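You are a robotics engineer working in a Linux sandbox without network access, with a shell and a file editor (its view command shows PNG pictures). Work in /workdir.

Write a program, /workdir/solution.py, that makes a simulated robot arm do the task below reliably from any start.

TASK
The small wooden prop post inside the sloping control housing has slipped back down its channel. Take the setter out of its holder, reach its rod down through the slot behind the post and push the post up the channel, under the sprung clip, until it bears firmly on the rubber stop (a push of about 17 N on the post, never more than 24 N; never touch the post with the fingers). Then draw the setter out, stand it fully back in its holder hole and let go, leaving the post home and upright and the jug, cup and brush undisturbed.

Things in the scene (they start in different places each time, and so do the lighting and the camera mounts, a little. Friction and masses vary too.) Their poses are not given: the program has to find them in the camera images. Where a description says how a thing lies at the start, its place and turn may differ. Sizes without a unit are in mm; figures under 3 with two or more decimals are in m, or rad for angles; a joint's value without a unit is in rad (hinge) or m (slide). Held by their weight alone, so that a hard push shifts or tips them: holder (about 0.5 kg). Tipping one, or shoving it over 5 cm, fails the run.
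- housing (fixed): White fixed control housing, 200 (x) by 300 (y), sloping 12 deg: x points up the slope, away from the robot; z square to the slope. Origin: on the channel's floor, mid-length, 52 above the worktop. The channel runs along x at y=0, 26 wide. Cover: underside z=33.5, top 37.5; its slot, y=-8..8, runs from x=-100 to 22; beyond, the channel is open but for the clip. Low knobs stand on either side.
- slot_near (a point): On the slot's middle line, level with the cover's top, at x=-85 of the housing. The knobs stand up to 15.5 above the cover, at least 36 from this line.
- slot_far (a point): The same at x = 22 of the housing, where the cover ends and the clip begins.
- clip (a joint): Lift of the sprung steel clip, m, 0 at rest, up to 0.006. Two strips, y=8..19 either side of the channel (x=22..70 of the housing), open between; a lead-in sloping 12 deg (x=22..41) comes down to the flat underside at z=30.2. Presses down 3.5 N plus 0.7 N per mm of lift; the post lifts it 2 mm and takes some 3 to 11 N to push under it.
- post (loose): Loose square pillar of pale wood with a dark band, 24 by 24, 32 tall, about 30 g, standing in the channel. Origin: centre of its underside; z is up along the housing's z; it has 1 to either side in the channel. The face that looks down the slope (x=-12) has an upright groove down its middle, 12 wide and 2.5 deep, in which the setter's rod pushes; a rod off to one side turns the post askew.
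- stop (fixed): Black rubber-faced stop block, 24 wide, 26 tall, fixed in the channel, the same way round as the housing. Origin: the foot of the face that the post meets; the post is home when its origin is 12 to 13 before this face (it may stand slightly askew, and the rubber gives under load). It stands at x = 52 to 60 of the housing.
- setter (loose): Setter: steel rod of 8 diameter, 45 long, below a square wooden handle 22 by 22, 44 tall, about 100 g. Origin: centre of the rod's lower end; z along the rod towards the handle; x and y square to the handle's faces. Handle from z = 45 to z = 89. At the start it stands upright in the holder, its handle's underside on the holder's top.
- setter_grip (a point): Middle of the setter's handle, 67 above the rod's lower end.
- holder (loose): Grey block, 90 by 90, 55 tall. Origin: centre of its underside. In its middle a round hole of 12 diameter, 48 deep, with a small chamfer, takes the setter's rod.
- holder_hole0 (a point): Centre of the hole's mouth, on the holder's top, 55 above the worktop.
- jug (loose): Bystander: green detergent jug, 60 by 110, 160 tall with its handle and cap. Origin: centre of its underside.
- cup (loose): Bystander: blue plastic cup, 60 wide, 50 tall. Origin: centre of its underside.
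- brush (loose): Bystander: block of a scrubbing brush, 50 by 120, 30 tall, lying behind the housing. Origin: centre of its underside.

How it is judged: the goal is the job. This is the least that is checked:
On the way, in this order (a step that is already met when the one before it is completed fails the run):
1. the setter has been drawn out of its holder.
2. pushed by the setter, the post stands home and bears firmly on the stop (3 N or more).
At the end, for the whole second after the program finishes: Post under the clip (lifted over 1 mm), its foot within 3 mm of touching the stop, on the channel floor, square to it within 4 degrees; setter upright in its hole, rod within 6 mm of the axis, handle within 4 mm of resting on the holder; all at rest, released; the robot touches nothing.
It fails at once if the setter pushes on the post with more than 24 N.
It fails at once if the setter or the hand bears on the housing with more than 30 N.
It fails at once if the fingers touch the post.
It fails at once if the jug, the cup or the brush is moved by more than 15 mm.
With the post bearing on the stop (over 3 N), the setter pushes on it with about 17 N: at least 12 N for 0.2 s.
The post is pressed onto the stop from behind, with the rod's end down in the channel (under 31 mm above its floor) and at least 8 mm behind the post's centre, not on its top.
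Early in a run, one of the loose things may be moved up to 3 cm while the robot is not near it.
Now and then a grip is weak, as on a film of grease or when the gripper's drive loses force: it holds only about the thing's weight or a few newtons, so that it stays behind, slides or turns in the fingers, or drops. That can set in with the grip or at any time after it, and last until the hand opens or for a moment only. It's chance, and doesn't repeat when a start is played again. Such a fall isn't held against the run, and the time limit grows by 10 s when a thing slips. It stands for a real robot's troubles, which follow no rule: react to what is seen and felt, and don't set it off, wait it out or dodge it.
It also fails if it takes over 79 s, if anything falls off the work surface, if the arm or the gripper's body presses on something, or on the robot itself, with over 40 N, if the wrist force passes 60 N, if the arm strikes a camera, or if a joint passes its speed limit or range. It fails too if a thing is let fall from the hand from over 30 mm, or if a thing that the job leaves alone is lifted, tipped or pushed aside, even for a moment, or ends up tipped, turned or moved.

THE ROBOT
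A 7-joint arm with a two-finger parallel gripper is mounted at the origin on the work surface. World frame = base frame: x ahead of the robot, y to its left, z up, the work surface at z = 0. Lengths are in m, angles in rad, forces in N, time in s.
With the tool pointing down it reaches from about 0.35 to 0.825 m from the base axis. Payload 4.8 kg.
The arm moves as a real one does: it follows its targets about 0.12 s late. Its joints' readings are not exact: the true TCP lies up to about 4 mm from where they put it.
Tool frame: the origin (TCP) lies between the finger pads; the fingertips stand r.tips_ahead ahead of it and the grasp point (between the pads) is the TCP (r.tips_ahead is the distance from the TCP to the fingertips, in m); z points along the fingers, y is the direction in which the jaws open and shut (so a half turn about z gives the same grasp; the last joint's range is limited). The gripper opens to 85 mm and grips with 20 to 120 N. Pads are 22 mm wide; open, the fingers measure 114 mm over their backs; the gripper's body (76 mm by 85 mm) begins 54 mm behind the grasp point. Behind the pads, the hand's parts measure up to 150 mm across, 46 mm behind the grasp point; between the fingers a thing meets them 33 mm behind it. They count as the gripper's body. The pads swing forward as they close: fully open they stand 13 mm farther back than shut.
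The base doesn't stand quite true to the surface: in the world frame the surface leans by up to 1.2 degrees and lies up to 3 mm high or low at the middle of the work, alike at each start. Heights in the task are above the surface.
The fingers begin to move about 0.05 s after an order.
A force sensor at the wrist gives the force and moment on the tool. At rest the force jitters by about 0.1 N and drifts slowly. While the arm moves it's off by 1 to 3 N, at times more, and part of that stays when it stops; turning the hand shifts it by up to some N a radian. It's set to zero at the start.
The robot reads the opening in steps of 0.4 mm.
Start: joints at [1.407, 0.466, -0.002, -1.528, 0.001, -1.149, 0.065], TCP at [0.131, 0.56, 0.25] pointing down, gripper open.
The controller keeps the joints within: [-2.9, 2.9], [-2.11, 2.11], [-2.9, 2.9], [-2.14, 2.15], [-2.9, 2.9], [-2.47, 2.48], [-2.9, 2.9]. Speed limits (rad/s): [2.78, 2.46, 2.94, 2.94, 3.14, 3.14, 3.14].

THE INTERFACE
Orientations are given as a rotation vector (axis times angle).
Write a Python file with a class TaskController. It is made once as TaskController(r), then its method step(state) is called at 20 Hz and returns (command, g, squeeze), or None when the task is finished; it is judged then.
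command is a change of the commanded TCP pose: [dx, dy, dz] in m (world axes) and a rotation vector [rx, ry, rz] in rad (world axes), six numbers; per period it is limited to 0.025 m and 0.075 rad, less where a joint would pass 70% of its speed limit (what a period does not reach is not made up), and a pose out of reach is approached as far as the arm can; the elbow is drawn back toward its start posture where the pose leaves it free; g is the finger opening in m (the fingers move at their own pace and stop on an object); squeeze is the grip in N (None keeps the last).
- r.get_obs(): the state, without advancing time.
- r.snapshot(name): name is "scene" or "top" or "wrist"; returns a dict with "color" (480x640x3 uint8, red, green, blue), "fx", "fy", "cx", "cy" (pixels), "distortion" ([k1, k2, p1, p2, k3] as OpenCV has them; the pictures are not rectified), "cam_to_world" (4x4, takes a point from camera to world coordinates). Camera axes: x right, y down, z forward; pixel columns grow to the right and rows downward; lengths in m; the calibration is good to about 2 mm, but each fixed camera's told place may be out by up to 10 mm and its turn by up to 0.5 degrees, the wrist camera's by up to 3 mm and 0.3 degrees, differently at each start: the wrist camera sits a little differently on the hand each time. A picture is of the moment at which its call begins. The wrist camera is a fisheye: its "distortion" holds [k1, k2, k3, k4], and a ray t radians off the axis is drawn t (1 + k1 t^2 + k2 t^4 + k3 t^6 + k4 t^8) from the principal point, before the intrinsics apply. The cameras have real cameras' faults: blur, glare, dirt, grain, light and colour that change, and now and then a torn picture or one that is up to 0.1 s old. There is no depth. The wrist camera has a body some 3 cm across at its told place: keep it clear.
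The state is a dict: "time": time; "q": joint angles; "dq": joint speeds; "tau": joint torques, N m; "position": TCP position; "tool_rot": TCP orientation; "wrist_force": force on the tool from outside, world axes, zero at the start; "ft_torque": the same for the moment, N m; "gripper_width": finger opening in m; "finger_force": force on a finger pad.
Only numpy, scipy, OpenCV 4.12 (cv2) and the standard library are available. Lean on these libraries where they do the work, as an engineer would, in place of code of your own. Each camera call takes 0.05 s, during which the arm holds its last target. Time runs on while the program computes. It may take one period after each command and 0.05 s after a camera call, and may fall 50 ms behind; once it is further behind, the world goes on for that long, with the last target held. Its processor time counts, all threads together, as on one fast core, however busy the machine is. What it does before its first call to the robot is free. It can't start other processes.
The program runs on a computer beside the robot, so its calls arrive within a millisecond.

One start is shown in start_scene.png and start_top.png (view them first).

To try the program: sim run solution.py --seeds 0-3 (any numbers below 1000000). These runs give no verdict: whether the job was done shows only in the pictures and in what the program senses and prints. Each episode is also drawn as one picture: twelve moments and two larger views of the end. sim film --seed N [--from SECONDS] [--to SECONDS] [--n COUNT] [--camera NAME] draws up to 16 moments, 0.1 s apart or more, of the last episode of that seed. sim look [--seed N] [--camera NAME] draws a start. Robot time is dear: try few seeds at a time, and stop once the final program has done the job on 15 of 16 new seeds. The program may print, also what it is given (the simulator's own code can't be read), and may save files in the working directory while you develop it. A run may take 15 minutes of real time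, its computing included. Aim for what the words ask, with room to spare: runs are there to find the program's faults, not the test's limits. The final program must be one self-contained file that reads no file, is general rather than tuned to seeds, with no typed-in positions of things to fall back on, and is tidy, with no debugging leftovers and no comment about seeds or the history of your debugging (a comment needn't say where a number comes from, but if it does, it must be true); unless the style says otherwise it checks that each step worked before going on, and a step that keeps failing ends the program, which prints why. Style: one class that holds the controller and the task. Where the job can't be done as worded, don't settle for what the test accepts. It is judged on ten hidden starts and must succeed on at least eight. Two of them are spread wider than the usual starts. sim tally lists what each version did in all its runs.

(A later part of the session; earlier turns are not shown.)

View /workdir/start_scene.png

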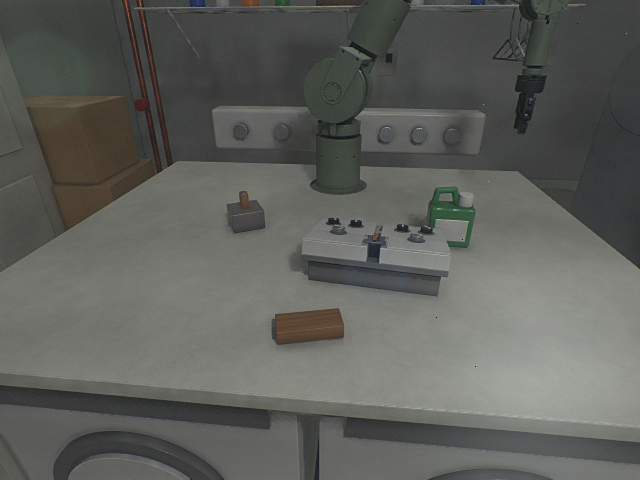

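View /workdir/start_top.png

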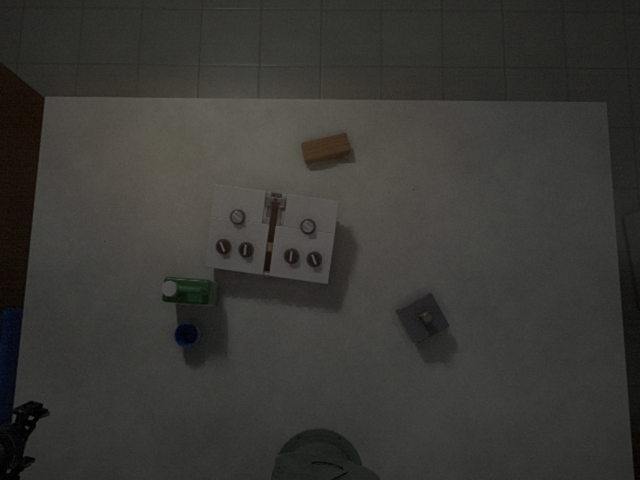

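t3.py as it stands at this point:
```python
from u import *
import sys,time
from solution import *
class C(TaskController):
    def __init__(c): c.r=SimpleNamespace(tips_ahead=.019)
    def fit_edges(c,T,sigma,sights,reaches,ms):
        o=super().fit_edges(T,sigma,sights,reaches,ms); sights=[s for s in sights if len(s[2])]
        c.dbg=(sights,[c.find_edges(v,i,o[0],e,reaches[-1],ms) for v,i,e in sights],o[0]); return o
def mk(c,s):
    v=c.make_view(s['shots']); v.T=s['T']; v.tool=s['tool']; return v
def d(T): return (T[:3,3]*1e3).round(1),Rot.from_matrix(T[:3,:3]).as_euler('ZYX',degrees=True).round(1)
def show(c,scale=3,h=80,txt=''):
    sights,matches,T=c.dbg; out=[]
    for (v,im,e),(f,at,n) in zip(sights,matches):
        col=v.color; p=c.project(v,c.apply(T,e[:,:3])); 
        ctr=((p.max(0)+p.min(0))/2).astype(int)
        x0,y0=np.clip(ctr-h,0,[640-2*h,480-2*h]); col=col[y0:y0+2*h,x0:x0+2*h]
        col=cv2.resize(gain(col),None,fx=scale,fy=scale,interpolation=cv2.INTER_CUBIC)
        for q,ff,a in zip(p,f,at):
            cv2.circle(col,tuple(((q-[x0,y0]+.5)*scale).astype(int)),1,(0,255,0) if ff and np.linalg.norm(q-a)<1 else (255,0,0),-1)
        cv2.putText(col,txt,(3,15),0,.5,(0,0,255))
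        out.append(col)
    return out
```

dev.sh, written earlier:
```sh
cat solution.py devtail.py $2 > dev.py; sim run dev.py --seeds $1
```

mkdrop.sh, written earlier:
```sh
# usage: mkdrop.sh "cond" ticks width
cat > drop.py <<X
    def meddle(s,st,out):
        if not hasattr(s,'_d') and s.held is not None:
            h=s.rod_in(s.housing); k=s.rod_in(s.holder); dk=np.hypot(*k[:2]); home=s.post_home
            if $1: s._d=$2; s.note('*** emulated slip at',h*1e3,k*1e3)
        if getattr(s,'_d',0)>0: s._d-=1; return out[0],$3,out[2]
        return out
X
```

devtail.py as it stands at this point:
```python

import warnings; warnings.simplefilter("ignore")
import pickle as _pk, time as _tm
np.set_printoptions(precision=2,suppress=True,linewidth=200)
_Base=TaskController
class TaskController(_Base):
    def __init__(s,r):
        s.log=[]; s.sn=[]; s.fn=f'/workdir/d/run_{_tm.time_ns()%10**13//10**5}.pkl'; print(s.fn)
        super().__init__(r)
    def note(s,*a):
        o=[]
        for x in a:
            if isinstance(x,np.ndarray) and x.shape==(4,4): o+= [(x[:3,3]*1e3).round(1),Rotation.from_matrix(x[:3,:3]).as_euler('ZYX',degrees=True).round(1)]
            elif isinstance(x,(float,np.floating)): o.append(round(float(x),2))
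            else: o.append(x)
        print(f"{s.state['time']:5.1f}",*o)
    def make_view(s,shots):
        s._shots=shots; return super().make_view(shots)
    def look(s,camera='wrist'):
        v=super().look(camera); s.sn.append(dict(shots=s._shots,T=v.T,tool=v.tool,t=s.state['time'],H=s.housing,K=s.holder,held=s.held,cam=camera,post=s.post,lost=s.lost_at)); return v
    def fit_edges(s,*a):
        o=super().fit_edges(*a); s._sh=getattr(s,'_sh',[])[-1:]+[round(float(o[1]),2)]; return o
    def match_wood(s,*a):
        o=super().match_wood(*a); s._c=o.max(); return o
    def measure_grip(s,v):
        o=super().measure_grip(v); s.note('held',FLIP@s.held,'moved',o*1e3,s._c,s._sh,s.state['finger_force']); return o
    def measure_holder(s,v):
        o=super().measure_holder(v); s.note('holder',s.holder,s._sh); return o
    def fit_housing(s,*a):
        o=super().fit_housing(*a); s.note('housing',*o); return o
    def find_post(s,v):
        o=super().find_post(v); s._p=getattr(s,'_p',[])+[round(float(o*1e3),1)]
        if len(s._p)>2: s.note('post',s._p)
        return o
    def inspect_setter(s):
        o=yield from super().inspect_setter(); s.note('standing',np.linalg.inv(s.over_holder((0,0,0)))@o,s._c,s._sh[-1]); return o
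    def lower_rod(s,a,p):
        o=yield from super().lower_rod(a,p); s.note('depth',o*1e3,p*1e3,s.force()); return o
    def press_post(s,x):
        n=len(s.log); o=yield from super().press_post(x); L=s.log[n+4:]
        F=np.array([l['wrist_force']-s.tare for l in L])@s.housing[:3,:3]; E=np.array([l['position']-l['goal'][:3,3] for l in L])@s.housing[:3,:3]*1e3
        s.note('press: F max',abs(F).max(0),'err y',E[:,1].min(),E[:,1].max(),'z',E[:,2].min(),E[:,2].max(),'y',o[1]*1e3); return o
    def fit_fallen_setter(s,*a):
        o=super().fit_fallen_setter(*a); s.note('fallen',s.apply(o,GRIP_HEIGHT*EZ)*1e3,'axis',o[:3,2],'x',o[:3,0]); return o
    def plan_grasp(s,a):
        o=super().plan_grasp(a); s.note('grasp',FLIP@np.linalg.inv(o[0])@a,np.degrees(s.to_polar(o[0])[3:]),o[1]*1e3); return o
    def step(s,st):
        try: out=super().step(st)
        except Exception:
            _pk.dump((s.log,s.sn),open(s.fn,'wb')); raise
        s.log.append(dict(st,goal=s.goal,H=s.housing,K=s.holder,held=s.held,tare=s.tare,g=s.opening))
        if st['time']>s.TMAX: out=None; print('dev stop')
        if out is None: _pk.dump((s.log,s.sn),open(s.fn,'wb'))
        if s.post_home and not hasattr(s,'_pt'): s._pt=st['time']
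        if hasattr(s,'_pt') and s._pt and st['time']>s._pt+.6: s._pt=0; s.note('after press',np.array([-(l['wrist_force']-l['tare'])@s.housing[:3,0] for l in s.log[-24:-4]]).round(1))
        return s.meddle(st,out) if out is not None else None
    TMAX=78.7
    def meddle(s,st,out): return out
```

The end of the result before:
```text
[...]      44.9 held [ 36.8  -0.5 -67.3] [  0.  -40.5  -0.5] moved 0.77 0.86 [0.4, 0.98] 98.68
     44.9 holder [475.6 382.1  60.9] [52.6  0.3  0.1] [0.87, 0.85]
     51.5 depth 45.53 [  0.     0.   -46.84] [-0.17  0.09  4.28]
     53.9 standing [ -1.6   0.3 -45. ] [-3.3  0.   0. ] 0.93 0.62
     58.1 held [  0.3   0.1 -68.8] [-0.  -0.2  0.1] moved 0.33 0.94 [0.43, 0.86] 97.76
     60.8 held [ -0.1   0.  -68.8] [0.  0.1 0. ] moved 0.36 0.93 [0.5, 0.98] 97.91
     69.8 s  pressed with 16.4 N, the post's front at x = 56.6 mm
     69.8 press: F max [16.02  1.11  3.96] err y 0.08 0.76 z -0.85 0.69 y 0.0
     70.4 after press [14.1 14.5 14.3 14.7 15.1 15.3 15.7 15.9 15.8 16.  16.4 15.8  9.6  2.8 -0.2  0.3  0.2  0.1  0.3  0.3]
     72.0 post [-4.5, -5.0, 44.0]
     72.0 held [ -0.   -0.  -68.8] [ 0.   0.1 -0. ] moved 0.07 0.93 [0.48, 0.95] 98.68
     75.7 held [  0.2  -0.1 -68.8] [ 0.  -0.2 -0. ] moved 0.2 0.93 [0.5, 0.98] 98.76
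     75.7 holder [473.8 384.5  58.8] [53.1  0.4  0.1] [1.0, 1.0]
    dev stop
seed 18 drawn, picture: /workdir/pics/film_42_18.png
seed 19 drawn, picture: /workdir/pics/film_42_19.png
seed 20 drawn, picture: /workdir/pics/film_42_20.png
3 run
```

```bash
cd /workdir; ls -t d/run_* | head -4; python3 -W ignore -c "
from t3 import *
c=C()
l,sn=pickle.load(open('d/run_81649288.pkl','rb')); k=[i for i,s in enumerate(sn) if s['lost'] is not None]
ims=[]
for i in k[:2]:
    v=mk(c,sn[i]); ims+=[cv2.resize(gain(v.color[90:290,220:420]),None,fx=3,fy=3,interpolation=cv2.INTER_CUBIC)]
    if i==k[0]: ims+=[cv2.cvtColor(cv2.resize(np.clip(v.wood[90:290,220:420]*300+40,0,255).astype(np.uint8),None,fx=3,fy=3),cv2.COLOR_GRAY2RGB)]
save('m.png',tile(ims,3))
"; sim film --seed 19 --from 17 --to 23.1 --n 12 --camera wrist
```

View /workdir/m.png

```text
d/run_81649249.pkl
d/run_81649288.pkl
d/run_80621698.pkl
d/run_77614005.pkl
picture: /workdir/pics/part_0_19.png
```

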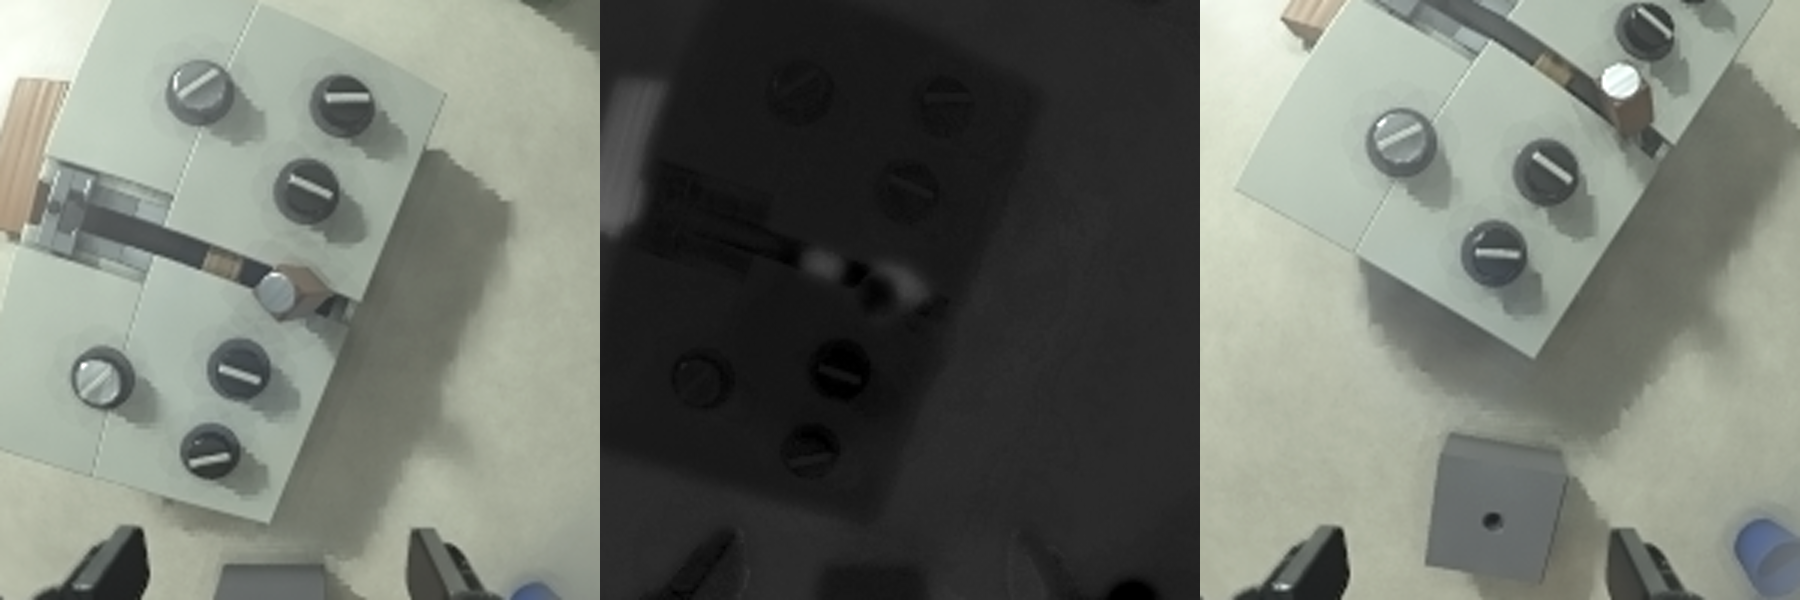

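View /workdir/pics/part_0_19.png

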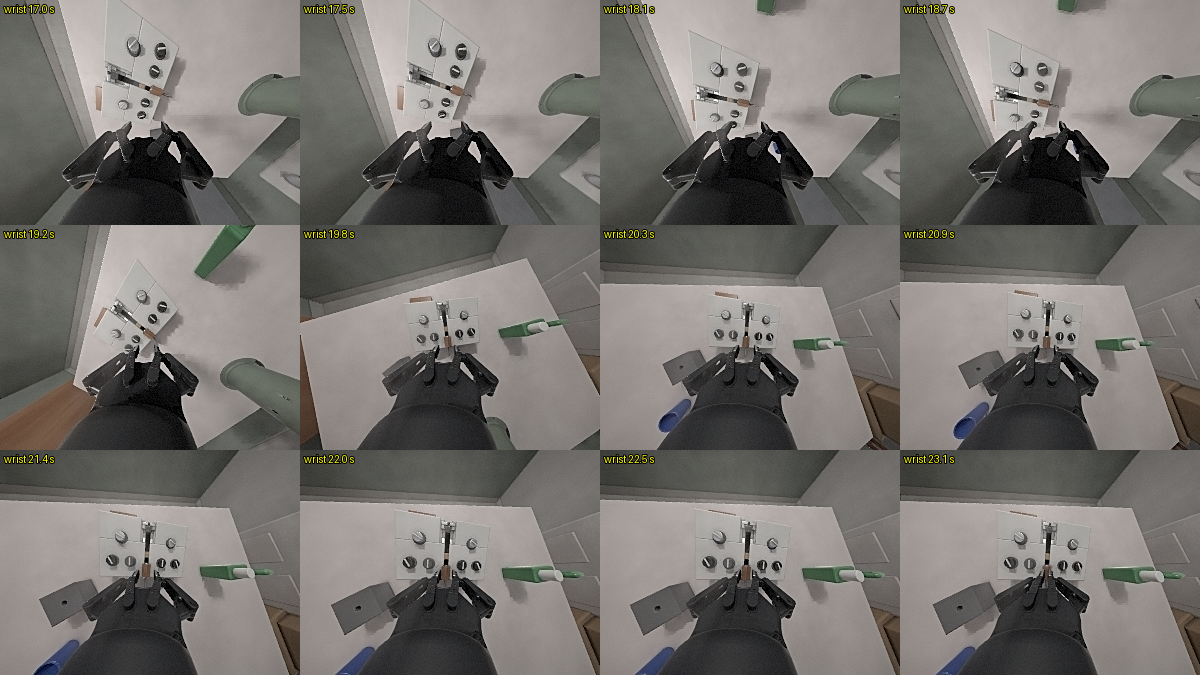

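```bash
cd /workdir; sed -i "s/        if st\['time'\]>s.TMAX: out=None/        if abs(st['wrist_force']).max()>30 and out is not None: _pk.dump((s.log,s.sn),open(s.fn,'wb'))\n&/" devtail.py; echo "    TMAX=24.5" >> drop.py; sh dev.sh 19 drop.py | tail -9; F=$(ls -t d/run_* | head -1); python3 -W ignore -c "
from t3 import *
l,sn=pickle.load(open('$F','rb')); H=l[-1]['H']; print(H[:3,3])
for x in l[-45:]: print(round(x['time'],2),((x['goal'][:3,3]-H[:3,3])@H[:3,:3]*1e3).round(1),((x['position']-x['goal'][:3,3])*1e3).round(1),x['wrist_force'].round(1),round(x['finger_force']),round(x['gripper_width']*1e3,1),x['q'][3].round(2))
c=C(); k=[i for i,s in enumerate(sn) if s['lost'] is not None]
save('m.png',tile([gain(c.flatten(mk(c,sn[i]),mk(c,sn[i]).color,H@c.pose((-.05,0,.0485)),(.09,.04),.0002)) for i in k[1:3]],2))
"
```

View /workdir/m.png

```text
     12.9 *** emulated slip at [-42.15   9.61  82.49] [ -15.55 -266.56   67.89]
     13.3 held [ 61.6 -11.9 -81.1] [  1.  -39.5  -8. ] moved 62.81 0.53 [0.38, 0.6] 0.0
     13.3 s  trouble: the setter has slipped in the fingers
     14.2 s  trouble: the setter has slipped out of the fingers
     18.5 fallen [612.26  25.37 102.3 ] axis [-0.99  0.15  0.03] x [0.05 0.14 0.99]
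     18.5 grasp [ 59.    0.  -47.9] [  0. -60.  -0.] [-12.66 -26.22  -8.81] 22.0
     22.9 s  trouble: the setter has slipped out of the fingers
seed 19 drawn, picture: /workdir/pics/film_43_19.png
1 run
[0.6496 0.0168 0.0561]
20.8 [-46.2   4.4 109.4] [-0.2 -0.6  4.5] [ 0.1 -0.1  0.2] 0 43.9 -2.04
20.85 [-46.2   4.4 109.4] [-0.1 -0.2  2.9] [-0.1  0.   0.1] 0 43.9 -2.04
20.9 [-46.2   4.4 109.4] [-0.4 -0.1  1.1] [ 0.3 -0.1  0.3] 0 43.9 -2.04
20.95 [-46.2   4.4 109.4] [-0.8 -0.1 -0.4] [ 0.  -0.  -0.3] 0 43.9 -2.04
21.0 [-46.1   4.4 108.8] [-1.3  0.  -0.8] [-0.2 -0.3 -0.6] 0 43.9 -2.04
21.05 [-45.7   4.3 107.7] [-1.8  0.4  0.1] [-0.  -0.3 -0.2] 0 43.9 -2.04
21.1 [-45.2   4.2 105.9] [-2.3  0.9  2.1] [ 0.1 -0.3  0.1] 0 43.9 -2.03
21.15 [-44.4   4.  103.5] [-2.7  1.5  4.9] [ 0.1 -0.4  0.1] 0 43.9 -2.03
21.2 [-43.5   3.7 100.5] [-3.1  2.2  7.9] [0.  0.  0.4] 0 43.9 -2.03
21.25 [-42.4   3.5  96.9] [-3.6  2.9 10.8] [ 0.   0.1 -0. ] 0 43.9 -2.03
21.3 [-41.3   3.2  93.4] [-3.9  3.3 12.8] [ 0.1 -0.7  0.2] 0 43.9 -2.02
21.35 [-40.3   2.9  89.8] [-4.2  4.  13.7] [-0.  -0.9  0.4] 0 43.9 -2.02
21.4 [-39.2   2.6  86.2] [-4.5  4.7 13.6] [-0.2 -1.   0.6] 0 43.9 -2.02
21.45 [-38.1   2.2  82.6] [-4.9  5.6 12.7] [-0.3 -0.7 -0.1] 0 43.9 -2.01
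21.5 [-37.    1.9  79. ] [-5.3  6.  11.4] [ 0.3 -0.1 -0.3] 0 43.9 -2.01
21.55 [-35.9   1.6  75.5] [-5.8  5.8 10.1] [-0.4  0.1 -0.1] 0 43.9 -2.01
21.6 [-35.    1.3  72.5] [-5.8  5.2  8.6] [ 0.1 -0.4 -0.7] 0 43.9 -2.0
21.65 [-34.3   1.1  70.1] [-5.4  4.2  7. ] [ 0.6 -0.3 -0.4] 0 43.9 -2.0
21.7 [-33.7   1.   68.3] [-4.7  3.2  5.4] [ 0.5 -0.  -0.6] 0 43.9 -2.0
21.75 [-33.4   0.9  67.1] [-3.8  2.1  3.9] [ 0.2 -0.6 -0.5] 0 43.9 -1.99
21.8 [-33.2   0.8  66.5] [-2.7  1.2  2.3] [-0.  -0.3 -0.7] 0 43.9 -1.99
21.85 [-33.2   0.8  66.5] [-1.7  0.5  0.9] [ 0.5 -0.4 -0.7] 0 43.9 -1.99
21.9 [-33.2   0.8  66.5] [-1.   0.1 -0.1] [ 0.3 -0.3 -0.3] 0 43.9 -1.98
21.95 [-33.2   0.8  66.5] [-0.5 -0.1 -0.3] [ 0.6 -0.5 -0.5] 0 38.2 -1.98
22.0 [-33.2   0.8  66.5] [-0.1 -0.5 -0.1] [ 0.4 -0.2 -0.1] 0 34.0 -1.98
22.05 [-33.2   0.8  66.5] [ 0.2 -1.   0.4] [-0.  -0.5 -0.1] 0 34.0 -1.98
22.1 [-33.2   0.8  66.5] [ 0.5 -1.5  0.8] [ 0.2 -0.1 -0.4] 0 34.0 -1.98
22.15 [-33.2   0.8  66.5] [ 0.8 -1.9  1.2] [ 0.2 -0.5 -0.3] 0 34.0 -1.98
22.2 [-33.2   0.8  66.5] [ 1.1 -1.9  1.7] [ 0.4 -0.6 -0.4] 0 34.0 -1.98
22.25 [-33.2   0.8  66.5] [ 1.4 -1.6  2.1] [ 0.2  0.  -0.5] 0 34.0 -1.97
22.3 [-33.2   0.8  66.5] [ 1.7 -0.8  2.5] [ 0.2 -0.1 -0.2] 0 34.0 -1.97
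22.35 [-33.2   0.8  66.5] [ 1.9 -0.1  2.7] [ 0.1 -0.3 -0.2] 0 34.0 -1.97
22.4 [-33.2   0.8  66.5] [2.1 0.6 2.7] [ 0.4 -0.3 -0.1] 0 34.0 -1.97
22.45 [-33.2   0.8  66.5] [1.7 0.8 2.3] [ 0.  -0.3 -0. ] 0 34.0 -1.97
22.5 [-33.2   0.8  66.5] [1.3 0.8 1.8] [ 0.  -0.2 -0.1] 0 34.0 -1.97
22.55 [-33.2   0.8  66.5] [1.  0.8 1.4] [ 0.1 -0.2 -0.2] 0 34.0 -1.97
22.6 [-33.2   0.8  66.5] [0.7 0.7 1. ] [ 0.1 -0.4 -0. ] 0 34.0 -1.97
22.65 [-33.2   0.8  66.5] [0.5 0.6 0.7] [ 0.  -0.3 -0.1] 0 34.0 -1.97
22.7 [-33.1   0.8  66.9] [0.4 0.6 0.2] [ 0.1 -0.3 -0.3] 0 34.0 -1.96
22.75 [-33.    0.8  67.3] [ 0.3  0.5 -0.3] [ 0.2 -0.2 -0.3] 0 34.0 -1.96
22.8 [-32.9   0.8  67.7] [ 0.2  0.5 -0.7] [1.3 1.9 0.4] 1 28.0 -1.96
22.85 [-32.8   0.8  68.2] [ 0.4  0.8 -0.8] [-1.1  4.2  4.5] 15 24.1 -1.96
22.9 [-32.7   0.8  68.6] [ 0.5  1.  -1. ] [-0.6  3.8  3.5] 15 23.7 -1.96
22.95 [-33.    3.5  72.9] [ 1.5 -1.5 -4.5] [-12.7  12.7  38.2] 84 16.3 -1.96
23.0 [-33.    3.5  72.9] [ 2.1 -1.4 -3.7] [-27.9  19.4  86.6] 101 13.8 -1.96
```

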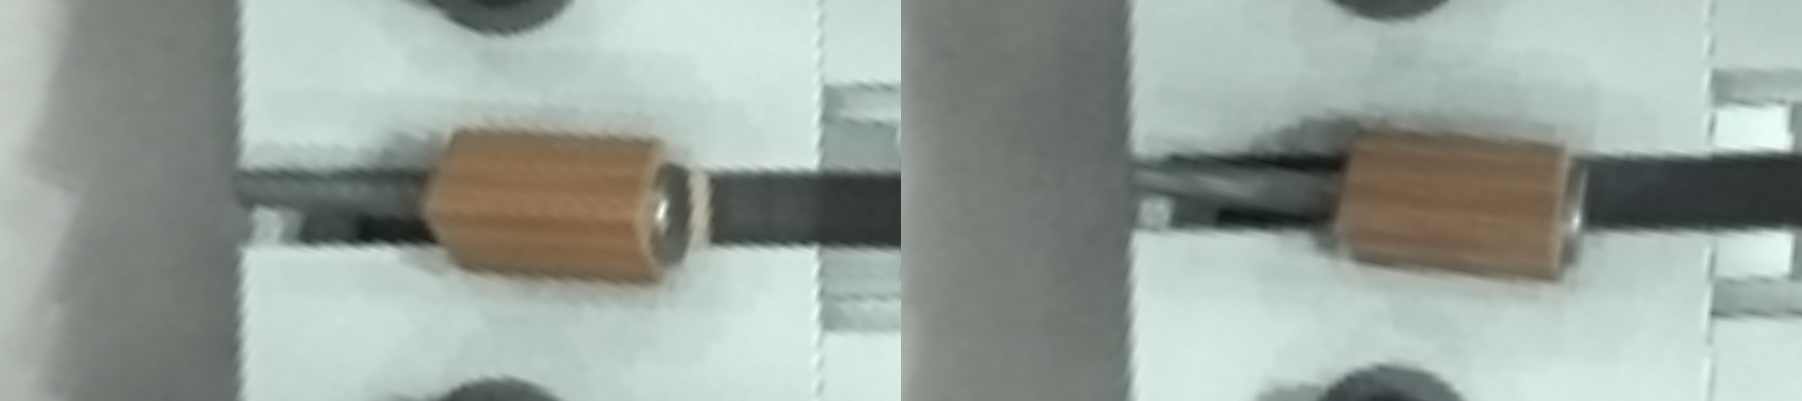

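```bash
cd /workdir && cat -n solution.py | sed -n 1,480p
```

```bash
cd /workdir && cat -n solution.py | sed -n 480,960p
```

```bash
cd /workdir && cat devtail.py dev.sh mkdrop.sh ed.py t3.py; sim tally
```

```text
     1	"""Push the prop post home with the setter, then stand the setter back in its holder.
     2	
     3	The top camera finds the housing and the holder roughly. The wrist camera then fits their known edges, and those
     4	of the setter, so that tool and target are measured with the same camera and its errors cancel. Contacts are made
     5	under force feedback. The task is written as generators that yield once per control period; a step that fails
     6	raises RuntimeError, and the job carries on from the state it then finds.
     7	
     8	Poses are 4x4 transforms. A view holds a picture together with its calibration.
     9	"""
    10	from itertools import chain, product
    11	from types import SimpleNamespace
    12	
    13	import cv2
    14	import numpy as np
    15	from scipy.optimize import least_squares
    16	from scipy.signal import detrend
    17	from scipy.spatial.transform import Rotation
    18	
    19	MM = 0.001
    20	DT = 0.05
    21	EX, EY, EZ = np.eye(3)
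    22	FLIP = np.diag([1.0, -1.0, -1.0, 1.0])  # turns a frame whose z is up into a tool frame that points down
    23	
    24	# The housing, in its own frame.
    25	SLOPE = np.radians(12)
    26	HOUSING_HALF = np.array([100, 150]) * MM
    27	FLOOR_HEIGHT, COVER_TOP = 52 * MM, 37.5 * MM
    28	SLOT_HALF, SLOT_NEAR, SLOT_FAR = 8 * MM, -85 * MM, 22 * MM
    29	STOP_NEAREST, STOP_FARTHEST = 52 * MM, 60 * MM
    30	KNOB_RADIUS, KNOB_HEIGHT = 19 * MM, 15.5 * MM
    31	KNOBS = np.array([(x, side * y) for x, y in ((-45, 55), (-45, 110), (30, 85)) for side in (1, -1)]) * MM
    32	POST_HALF, POST_TOP, GROOVE_DEPTH = 12 * MM, 32 * MM, 2.5 * MM
    33	
    34	# The holder, whose frame here has its origin in the hole's mouth, and the setter.
    35	HOLDER_HALF, HOLDER_TOP = 45 * MM, 55 * MM
    36	ROD_RADIUS, ROD_END_RADIUS, ROD_LENGTH = 4 * MM, 3.4 * MM, 45 * MM
    37	HANDLE_HALF, GRIP_HEIGHT, WOOD_TOP = 11 * MM, 67 * MM, 88 * MM
    38	CAP_RADIUS, CAP_HEIGHT = 10 * MM, 90 * MM
    39	
    40	# The arm and the hand.
    41	SHOULDER, WRIST_TO_TCP, WRIST_REACH = 0.347 * EZ, 0.347, (0.42, 0.83)
    42	MAX_HAND_TURN = np.radians(152)  # either way from pointing its x away from the base
    43	TRAVEL_HEIGHT = 0.205
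    44	PAD_HALF, PAD_SWING = 11 * MM, 13 * MM
    45	PAD_FIT_BIAS = 2.7 * MM * EZ
    46	FULL_OPEN, HALF_OPEN = 85 * MM, 44 * MM
    47	GRIP_SLACK = 5 * MM  # how far the opening may differ from the width of what is gripped
    48	MAX_LEAN = np.radians(72)  # between the hand and a setter that it is to stand up
    49	LIGHT_SQUEEZE, FIRM_SQUEEZE, WEAK_GRIP = 20, 100, 33
    50	FINGER_OUTLINE = np.array([(11, 0, 19), (11, 8, 19), (12, 15, 0), (19, 36, -46)]) * MM  # y from the pad's face
    51	BODY_OUTLINE = np.array([(38, 43, -54), (45, 45, -150)]) * MM
    52	CAMERA_RADIUS = 17 * MM
    53	
    54	# The push.
    55	PUSH_FORCE = 17
    56	PUSH_HEIGHT = 14 * MM  # of the rod's end above the channel's floor
    57	ROD_LEAD = np.radians(3)
    58	ROD_BEHIND_POST = POST_HALF - GROOVE_DEPTH + ROD_RADIUS
    59	
    60	MAX_FAILURES = 7
    61	
    62	
    63	class TaskController:
    64	    def __init__(self, r):
    65	        cv2.setNumThreads(1)
    66	        self.r = r
    67	        self.state = r.get_obs()
    68	        self.told_mount = np.linalg.inv(self.tool()) @ r.snapshot("wrist")["cam_to_world"]
    69	        self.mount_shift = np.zeros(3)
    70	        self.goal = self.sent = self.home = self.tool()
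    71	        self.opening, self.squeeze = FULL_OPEN, FIRM_SQUEEZE
    72	        self.tare = np.zeros(3)
    73	        self.housing = self.holder = None
    74	        self.surveyed = False
    75	        self.post = None  # the post's x in the housing
    76	        self.post_home = False
    77	        self.held = None  # the setter's pose in the tool frame, while it is in the hand
    78	        self.gripped = 2 * HANDLE_HALF  # the width of the part that is gripped
    79	        self.doubt = 0  # how far the held setter may be from its known place along its length
    80	        self.lost_at = None  # where the setter left the hand, until it is back in the holder
    81	        self.task = self.job()
    82	
    83	    def step(self, state):
    84	        self.state = state
    85	        if next(self.task, True):
    86	            return None
    87	        shift = self.goal[:3, 3] - self.sent[:3, 3]
    88	        turn = Rotation.from_matrix(self.goal[:3, :3] @ self.sent[:3, :3].T).as_rotvec()
    89	        share = 1 / max(1, np.linalg.norm(shift) / 0.024, np.linalg.norm(turn) / 0.073)
    90	        self.sent = self.displaced(self.sent, share * shift, share * turn)
    91	        return share * np.r_[shift, turn], self.opening, self.squeeze
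    92	
    93	    # ----------------------------------------------------------------- the job
    94	
    95	    def job(self):
    96	        for _ in range(MAX_FAILURES):
    97	            try:
    98	                yield from self.work()
    99	                self.say("done: the post is home and the setter stands in its holder")
   100	                return
   101	            except RuntimeError as trouble:
   102	                self.say(f"trouble: {trouble}")
   103	                yield from self.get_clear()
   104	        self.say(f"giving up after {MAX_FAILURES} failed steps")
   105	
   106	    def work(self):
   107	        """Carry the job on from whatever state it is in. After any trouble, the grip is renewed at the holder."""
   108	        if not self.surveyed:
   109	            yield from self.survey()
   110	        while True:
   111	            yield from self.rescue_setter()
   112	            if self.held is not None:
   113	                yield from self.stow_setter()
   114	            else:
   115	                yield from self.visit_holder()
   116	            setter = yield from self.inspect_setter()
   117	            if self.post_home:
   118	                return
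   119	            yield from self.draw_setter(setter)
   120	            yield from self.push_post()
   121	
   122	    def get_clear(self):
   123	        """After a failed step: give way to the force, then rise."""
   124	        held, self.held = self.held, None
   125	        force = self.force()
   126	        self.goal = self.displaced(self.goal if np.linalg.norm(force) < 4 else self.tool(),
   127	                                   5 * MM * force / max(np.linalg.norm(force), 10))
   128	        if held is None:
   129	            self.opening = HALF_OPEN
   130	        else:
   131	            self.squeeze = FIRM_SQUEEZE
   132	        yield from self.wait(0.3)
   133	        rise = np.clip(TRAVEL_HEIGHT - self.goal[2, 3], 0, 0.055)
   134	        up = EZ if held is None or (self.goal @ held)[2, 2] < 0.9 else (self.goal @ held)[:3, 2]
   135	        yield from self.move(self.displaced(self.goal, rise * up), speed=0.08)
   136	        self.held = held
   137	
   138	    @staticmethod
   139	    def require(condition, trouble):
   140	        if not condition:
   141	            raise RuntimeError(trouble)
   142	
   143	    def say(self, text):
   144	        print(f"{self.state['time']:5.1f} s  {text}")
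   145	
   146	    # ---------------------------------------------------------- finding things
   147	
   148	    def survey(self):
   149	        """Find the housing and the holder from above, calibrate the wrist camera and measure the housing."""
   150	        if self.housing is not None:
   151	            self.opening = FULL_OPEN
   152	            yield from self.travel(self.home)
   153	            yield from self.settle()
   154	        top = self.look("top")
   155	        self.mount_shift = self.mount_shift + self.fit_mount(self.look())
   156	        self.housing, score = self.spot_housing(top, (0.6, 0), (0.22, 0.28), np.radians(np.arange(-42, 43, 3)))
   157	        self.require(score > 0.4, "the top camera doesn't show the housing")
   158	        self.holder = self.spot_holder(top, (0.48, 0), (0.32, 0.6), filled=True)
   159	        yield
   160	        self.goal = self.sent = self.tool()
   161	        yield from self.move(self.housing @ self.pose((-0.02, 0.07, 0.16), -np.pi / 2 * EZ) @ FLIP)
   162	        yield from self.settle()
   163	        view = self.look()
   164	        rough, _ = self.spot_housing(view, self.housing[:3, 3], 0.04,
   165	                                     self.yaw_of(self.housing) + np.radians([-4, -2, 0, 2, 4]))
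   166	        self.housing, share = self.fit_housing(view, rough, [5 * MM, 5 * MM, 8 * MM, 0.012, 0.012, 0.03], (6, 3, 2))
   167	        self.require(share > 0.6, "the wrist camera can't make out the housing")
   168	        self.post = self.find_post(view)
   169	        self.surveyed = True
   170	
   171	    def over_holder(self, point, side=1):
   172	        """Upright frame at the hole, its x along the circle about the base, shifted to a point in its own axes."""
   173	        yaw = self.bearing(self.holder[:3, 3]) - side * np.pi / 2 - self.yaw_of(self.holder)
   174	        return self.holder @ self.pose(rotvec=yaw * EZ) @ self.pose(point)
   175	
   176	    def visit_holder(self):
   177	        """Measure the holder with an empty hand, from straight above."""
   178	        self.opening = FULL_OPEN
   179	        for _ in range(3):
   180	            before = self.holder[:2, 3]
   181	            yield from self.travel(self.over_holder((-0.065, 0, 0.105)) @ FLIP)
   182	            yield from self.settle()
   183	            if self.measure_holder(self.look()) and np.linalg.norm(self.holder[:2, 3] - before) < 0.028:
   184	                return
   185	        self.surveyed = False
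   186	        raise RuntimeError("the wrist camera can't make out the holder")
   187	
   188	    def measure_holder(self, view):
   189	        """Update the holder's pose, allowing for its having been moved; returns whether it was made out."""
   190	        guesses = [self.holder, self.spot_holder(view, self.holder[:3, 3], 0.06, filled=False)]
   191	        fits = [self.fit_holder(view, T) for T in guesses]
   192	        holder, share = max(fits, key=lambda fit: fit[1])
   193	        needed = 0.5 if np.linalg.norm(holder[:3, 3] - self.holder[:3, 3]) < 6 * MM else 0.65
   194	        if share > needed:
   195	            self.holder = holder
   196	        return share > needed
   197	
   198	    def inspect_setter(self):
   199	        """The pose of the setter, which must be standing fully in the hole."""
   200	        yield from self.travel(self.over_holder(0.078 * EZ) @ FLIP)
   201	        yield from self.settle(0.2)
   202	        poses = [self.over_holder(-ROD_LENGTH * EZ) @ self.pose(rotvec=yaw * EZ)
   203	                 for yaw in np.radians(np.arange(-45, 45, 3))]
   204	        view = self.look()
   205	        scores = self.match_wood(view, poses)
   206	        if scores.max() < 0.65:
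   207	            self.lost_at = self.holder[:3, 3]
   208	            raise RuntimeError("the setter isn't standing in its holder")
   209	        return self.fit_setter([view], poses[np.argmax(scores)], [MM, MM, 0, 0, 0, 0.02], rod=False)[0]
   210	
   211	    # ------------------------------------------------------ holding the setter
   212	
   213	    def draw_setter(self, setter):
   214	        """Grip the standing setter by its handle and draw it out of the hole."""
   215	        grasp, self.doubt = setter @ self.pose((GRIP_HEIGHT + 2 * MM) * EZ) @ FLIP, 3 * MM
   216	        yield from self.pick_up(setter, grasp, 2 * HANDLE_HALF, setter[:3, 2], 0.115)
   217	        yield from self.settle(0.2)
   218	        self.require(self.measure_grip(self.look()) < 7 * MM, "the setter has slipped in the fingers")
   219	        self.require_firm_grip()
   220	
   221	    def pick_up(self, setter, grasp, width, up, distance):
   222	        """Move in to the grasp, close on a part of the setter that has the given width, and lift.
   223	
   224	        The pads swing forward as they tighten, so the grip is light until the setter is off its support. The lift
   225	        starts slowly because the shoulder sticks for a moment when it reverses, which pulls the hand off its line.
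   226	        """
   227	        self.gripped, self.opening = width, width + 22 * MM
   228	        yield from self.zero_force()
   229	        yield from self.move(grasp, speed=0.08, limit=10)
   230	        self.opening = width + 12 * MM
   231	        yield from self.settle(0.25, MM)
   232	        self.opening, self.squeeze = 0, LIGHT_SQUEEZE
   233	        for s in self.glide([0, 0.006, 0.02, 0.05, distance - 0.025, distance], [0.008, 0.012, 0.07, 0.1, 0.16, 0.025]):
   234	            self.goal = self.displaced(grasp, s * up)
   235	            yield from self.tick()
   236	            if self.held is None and self.state["gripper_width"] < width + GRIP_SLACK:
   237	                self.held = self.between_pads(np.linalg.inv(self.tool()) @ setter)
   238	            if (self.state["position"] - grasp[:3, 3]) @ up > MM:
   239	                self.squeeze = FIRM_SQUEEZE
   240	            self.require(self.held is not None or s < 8 * MM, "the fingers don't close on the setter")
   241	            self.require(self.force() @ up > -10, "the setter is caught")
   242	            if 0.015 < s < 0.04 and self.state["finger_force"] < WEAK_GRIP:
   243	                yield from self.move(self.displaced(grasp, 3 * MM * up), speed=0.06)
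   244	                yield from self.let_go()
   245	                raise RuntimeError("the grip is weak, so the setter has been put back")
   246	
   247	    def between_pads(self, held):
   248	        """The pose in which closing the jaws leaves a setter: midway between the pads and square to them."""
   249	        middle = self.apply(held, GRIP_HEIGHT * EZ)
   250	        return self.pose(middle * [1, 0, 1], self.lean_of(held) * EY) @ FLIP @ self.pose(-GRIP_HEIGHT * EZ)
   251	
   252	    @staticmethod
   253	    def lean_of(held):
   254	        """The angle by which the rod points away from the fingers' direction, towards the camera's side."""
   255	        return np.arctan2(-held[0, 2], -held[2, 2])
   256	
   257	    def measure_grip(self, view):
   258	        """Update how the setter lies in the hand; returns how far the rod's end has moved."""
   259	        known = view.tool @ self.held
   260	        fits = [self.fit_setter([view], known, [0.2 * MM, 0, 3 * MM, 0.005, 0.08, 0], held=True)]
   261	        # It may have slid and turned in the plane of the pads, and then hang askew between them.
   262	        poses = [view.tool @ self.pose(rotvec=turn * EY) @ self.held @ self.pose(-slide * EZ)
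   263	                 for slide in np.arange(-12, 33, 3) * MM for turn in np.radians(np.arange(-32, 33, 4))]
   264	        slipped = poses[np.argmax(self.match_wood(view, poses))] @ self.pose(CAP_HEIGHT * EZ)
   265	        fits += [self.fit_setter([view], slipped @ self.pose(rotvec=tilt * EX) @ self.pose(-CAP_HEIGHT * EZ),
   266	                                 [0.5 * MM, 0.5 * MM, 3 * MM, 0.03, 0.08, 0], held=True)
   267	                 for tilt in np.radians([0, 3, -3, 6, -6, 9, -9])]
   268	        merit = self.match_wood(view, [fit[0] for fit in fits]) + [fit[1] for fit in fits]
   269	        merit[0] += 0.2
   270	        setter = fits[np.argmax(merit)][0]
   271	        if np.linalg.norm(setter[:3, 3] - known[:3, 3]) < 3.5 * MM:
   272	            # The camera looks nearly along the setter, so a slide this small is more likely noise than real.
   273	            setter, _ = self.fit_setter([view], known, [0.5 * MM, 0, 0, 0.005, 0.05, 0], held=True)
   274	        else:
   275	            self.doubt = 8 * MM
   276	        self.held = np.linalg.inv(view.tool) @ setter
   277	        return np.linalg.norm(setter[:3, 3] - known[:3, 3])
   278	
   279	    def require_firm_grip(self):
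   280	        self.require(self.state["finger_force"] > WEAK_GRIP, "the grip has gone weak")
   281	        self.require(self.state["gripper_width"] < self.gripped + GRIP_SLACK, "the setter is turning in the fingers")
   282	
   283	    def rod_in(self, frame):
   284	        return self.apply(np.linalg.inv(frame) @ self.tool(), self.held[:3, 3])
   285	
   286	    # ---------------------------------------------------------------- the push
   287	
   288	    def at_slot(self, x, y, z):
   289	        """Tool pose that puts the rod's end at a point of the housing.
   290	
   291	        The end leads the handle a little, so that it meets the post low down. The jaws face along the channel,
   292	        so that the pads take the push squarely and not by friction.
   293	        """
   294	        rod = self.housing @ self.pose((x, y, z), -ROD_LEAD * EY) @ self.pose(rotvec=-np.pi / 2 * EZ)
   295	        return rod @ np.linalg.inv(self.held)
   296	
   297	    def entry_point(self):
   298	        return np.clip(self.post - POST_HALF - ROD_RADIUS - 8 * MM, SLOT_NEAR - 3 * MM, 0)
   299	
   300	    def push_post(self):
   301	        """Reach through the slot behind the post, push it onto the stop, draw out and look at the result."""
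   302	        hover = COVER_TOP + 0.03
   303	        lookout = (8 * MM, hover + 0.015)  # y and z from which the rod's end is seen against the plain cover
   304	        yield from self.travel(self.at_slot(self.entry_point(), *lookout))
   305	        yield from self.settle()
   306	        view = self.look()
   307	        self.require(self.measure_grip(view) < 4 * MM, "the setter has slipped in the fingers")
   308	        self.housing, share = self.fit_housing(view, self.housing, [2 * MM] * 3 + [0.002, 0.002, 0.003], (3, 2))
   309	        self.require(share > 0.5, "the wrist camera can't make out the housing")
   310	        self.post = self.find_post(view)
   311	
   312	        yield from self.enter_slot(self.entry_point(), hover)
   313	        x, y = yield from self.press_post(self.entry_point())
   314	        self.post_home = True
   315	
   316	        self.goal = self.at_slot(x - 7 * MM, y, PUSH_HEIGHT)
   317	        yield from self.wait(0.35)
   318	        yield from self.move(self.at_slot(x - 8 * MM, y, hover), speed=0.1, limit=15)
   319	        yield from self.move(self.at_slot(0, *lookout))
   320	        yield from self.settle(0.2)
   321	        view = self.look()
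   322	        self.post = self.find_post(view)
   323	        self.post_home = abs(self.post - ROD_BEHIND_POST - x) < 6 * MM
   324	        self.measure_grip(view)
   325	        self.require(self.post_home, "the post isn't seen where it was pushed to")
   326	
   327	    def enter_slot(self, x, hover):
   328	        """Lower the rod into the channel, slowly where it passes the cover's top."""
   329	        yield from self.move(self.at_slot(x, 0, hover), speed=0.08)
   330	        yield from self.zero_force()
   331	        heights = np.r_[hover, hover - 7 * MM, COVER_TOP + np.array([16, 2, -2, -8]) * MM, PUSH_HEIGHT + 8 * MM, PUSH_HEIGHT]
   332	        for s in self.glide(-heights, [0.02, 0.05, 0.04, 0.008, 0.008, 0.025, 0.025, 0.008]):
   333	            self.goal = self.at_slot(x, 0, -s)
   334	            yield from self.tick()
   335	            self.require(np.linalg.norm(self.force()) < 5, "the rod is blocked on its way into the slot")
   336	            self.require_firm_grip()
   337	
   338	    def press_post(self, x):
   339	        """Advance up the channel, ever slower, until the push has stood near PUSH_FORCE; returns the rod's x and y.
   340	
   341	        The push isn't held for longer: joints that stick let the force creep up while the hand stands still.
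   342	        """
   343	        first_stop, last_stop = np.array([STOP_NEAREST, STOP_FARTHEST]) - POST_HALF - ROD_BEHIND_POST
   344	        marks = first_stop - np.array([38, 22, 8, 2]) * MM
   345	        yield from self.zero_force()
   346	        y, speed, firm, deadline = 0, 0, 0, self.state["time"] + 15
   347	        while True:
   348	            push, sideways, _ = -self.force() @ self.housing[:3, :3]
   349	            rod = self.rod_in(self.housing)
   350	            firm = firm + DT if push > PUSH_FORCE - 4 else 0
   351	            if (firm > 0.42 and push > PUSH_FORCE - 0.7) or (firm > 0.27 and push > PUSH_FORCE + 1.5):
   352	                break
   353	            self.require_firm_grip()
   354	            self.require(push < PUSH_FORCE + 3, "the push has risen too fast")
   355	            self.require(rod[0] < last_stop + 7 * MM, "the rod has passed the stop's place without meeting it")
   356	            self.require(self.state["time"] < deadline, "the push doesn't come to an end")
   357	            self.require(abs(sideways) < 12, "the rod is jammed against the slot's side")
   358	            top_speed = np.interp(x, marks, [0.04, 0.016, 0.013, 0.006])
   359	            gain = np.interp(x, marks, [0.0025, 0.0014, 0.001, 0.00055])
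   360	            speed = min(speed + 0.004, top_speed, gain * (PUSH_FORCE + 0.5 - push))
   361	            x += DT * speed
   362	            y -= DT * 0.0005 * (sideways - np.clip(sideways, -1.5, 1.5))
   363	            self.goal = self.at_slot(x, y, PUSH_HEIGHT)
   364	            yield from self.tick()
   365	        self.require(rod[0] > first_stop - 3 * MM, "the post is stuck short of the stop")
   366	        self.say(f"pressed with {push:.1f} N, the post's front at x = {(rod[0] + ROD_BEHIND_POST + POST_HALF) / MM:.1f} mm")
   367	        return rod[0], y
   368	
   369	    # -------------------------------------------------- putting the setter back
   370	
   371	    def stow_setter(self):
   372	        """Stand the held setter in the holder's hole and let go."""
   373	        seated = self.over_holder(-ROD_LENGTH * EZ) @ np.linalg.inv(self.held)
   374	        # A hand that holds the setter askew has to lean, and may have room for that on one side only.
   375	        side = -1 if self.lean_of(self.held) > 0.4 and self.clearance(seated, HALF_OPEN, fingers=False) < 8 * MM else 1
   376	
   377	        def at_hole(point):
   378	            return self.over_holder(point, side) @ np.linalg.inv(self.held)
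   379	
   380	        yield from self.travel(at_hole((-0.06, 0, 0.038)))
   381	        yield from self.settle()
   382	        view = self.look()
   383	        self.measure_grip(view)
   384	        self.require(self.measure_holder(view), "the wrist camera can't make out the holder")
   385	        yield from self.move(at_hole(0.028 * EZ), speed=0.15)
   386	        yield from self.zero_force()
   387	        for offset in np.array([(0, 0), (5, 0), (-5, 0), (0, 5), (0, -5)]) * MM:
   388	            point = np.array([*offset, 0.028])
   389	            if offset.any():
   390	                point[2] = 6 * MM - depth
   391	                yield from self.move(self.displaced(self.goal, 8 * MM * EZ), speed=0.05)
   392	                yield from self.move(at_hole(point), speed=0.03)
   393	            depth = yield from self.lower_rod(at_hole, point)
   394	            if depth > 12 * MM:
   395	                break
   396	        self.require(depth > ROD_LENGTH - 12 * MM, "the rod is blocked on its way into the hole")
   397	        self.goal = at_hole([*point[:2], 0.5 * MM - depth])
   398	        self.lost_at = None
   399	        yield from self.let_go()
   400	
   401	    def let_go(self):
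   402	        self.held, self.opening = None, HALF_OPEN
   403	        yield from self.wait(0.4)
   404	        yield from self.move(self.displaced(self.goal, 0.055 * self.holder[:3, 2]), speed=0.15)
   405	
   406	    def lower_rod(self, at_hole, point):
   407	        """Lower the rod from the point until it is borne, giving way sideways; returns the depth reached.
   408	
   409	        It goes slowly where the rod's end passes the mouth and where the handle lands. The point follows the rod.
   410	        """
   411	        axes = (at_hole(point) @ self.held)[:3, :3]
   412	        speed = 0
   413	        while -point[2] < ROD_LENGTH + self.doubt:
   414	            force = self.force() @ axes
   415	            if force[2] > 4:
   416	                break
   417	            room = min(abs(point[2]), abs(point[2] + ROD_LENGTH - MM)) - self.doubt
   418	            speed = min(speed + 0.008, np.interp(room, [0, 0.013], [0.006, 0.045]))
   419	            point += DT * np.r_[0.001 * (force[:2] - np.clip(force[:2], -1.5, 1.5)), -speed]
   420	            self.goal = at_hole(point)
   421	            yield from self.tick()
   422	        return -self.rod_in(self.holder)[2]
   423	
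   424	    # ------------------------------------------------- picking up a fallen setter
   425	
   426	    def rescue_setter(self):
   427	        """If the setter has fallen, get it into the hand in such a way that it can be stood up."""
   428	        if self.held is None and self.lost_at is not None:
   429	            handle = yield from self.search_for_handle()
   430	            yield from self.grasp_fallen_setter(handle)
   431	        if self.held is not None and not self.can_stand_up():
   432	            handle = yield from self.lay_on_holder()
   433	            yield from self.grasp_fallen_setter(handle)
   434	            self.require(self.can_stand_up(), "the setter can't be gripped so as to stand it up")
   435	
   436	    def can_stand_up(self):
   437	        return self.gripped > 2 * ROD_RADIUS and -0.7 < self.lean_of(self.held) < MAX_LEAN
   438	
   439	    def look_down_from(self, point, height):
   440	        """The view from over a point, with the hand pointing down at the given height."""
   441	        tool = self.pose([*point[:2], height], (self.bearing(point) - np.pi / 2) * EZ) @ FLIP
   442	        yield from self.travel(tool @ self.pose(-self.told_mount[:3, 3] * [1, 1, 0]))
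   443	        yield from self.settle(0.2, 4 * MM)
   444	        return self.look()
   445	
   446	    def search_for_handle(self):
   447	        self.opening = FULL_OPEN
   448	        holder, housing = self.holder[:3, 3], self.housing[:3, 3]
   449	        for vantage in (self.lost_at, (holder + housing) / 2, holder, housing - 0.13 * self.housing[:3, 0]):
   450	            handle = self.spot_handle((yield from self.look_down_from(vantage, 0.23)), vantage, 0.28)
   451	            if handle is not None:
   452	                return handle
   453	        self.lost_at = None
   454	        raise RuntimeError("the fallen setter is nowhere to be seen")
   455	
   456	    def grasp_fallen_setter(self, handle):
   457	        """Measure from two places how the setter lies, with its handle near the given point, and pick it up."""
   458	        self.opening = FULL_OPEN
   459	        away = (handle - self.housing[:3, 3]) * [1, 1, 0]
   460	        centre = handle + (0 if self.over_housing(handle) else 0.04 * away / np.linalg.norm(away))
   461	        views = []
   462	        for offset in (0.025, -0.025):
   463	            views.append((yield from self.look_down_from(centre + offset, max(handle[2] + 0.08, 0.145))))
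   464	        setter = self.fit_fallen_setter(views, handle)
   465	        (grasp, width), self.doubt = self.plan_grasp(setter), 5 * MM
   466	        approach = grasp @ self.pose(-0.045 * EZ)
   467	        self.opening = width + 22 * MM
   468	        yield from self.move(self.displaced(approach, max(0.16 - approach[2, 3], 0) * EZ))
   469	        yield from self.zero_force()
   470	        yield from self.move(approach, speed=0.2, limit=10)
   471	        up = EZ if width > 2 * ROD_RADIUS else EZ - 0.4 * setter[:3, 2]  # the handle may be under the housing's eaves
   472	        yield from self.pick_up(setter, grasp, width, up / np.linalg.norm(up), max(0.17 - grasp[2, 3], 0.08))
   473	
   474	    def lay_on_holder(self):
   475	        """Lay the setter on the holder's top, where it can be gripped afresh; returns where its handle is."""
   476	        way = np.sign(self.lean_of(self.held))
   477	        lying = self.over_holder(HANDLE_HALF * EZ, way) @ self.pose(rotvec=-way * np.pi / 2 * EY)
   478	        place = lying @ self.pose(-GRIP_HEIGHT * EZ) @ np.linalg.inv(self.held)
   479	        place = self.displaced(place, (5 * MM - min(self.clearance(place, self.gripped), 0)) * EZ)
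   480	        yield from self.travel(self.displaced(place, 0.04 * EZ))
```

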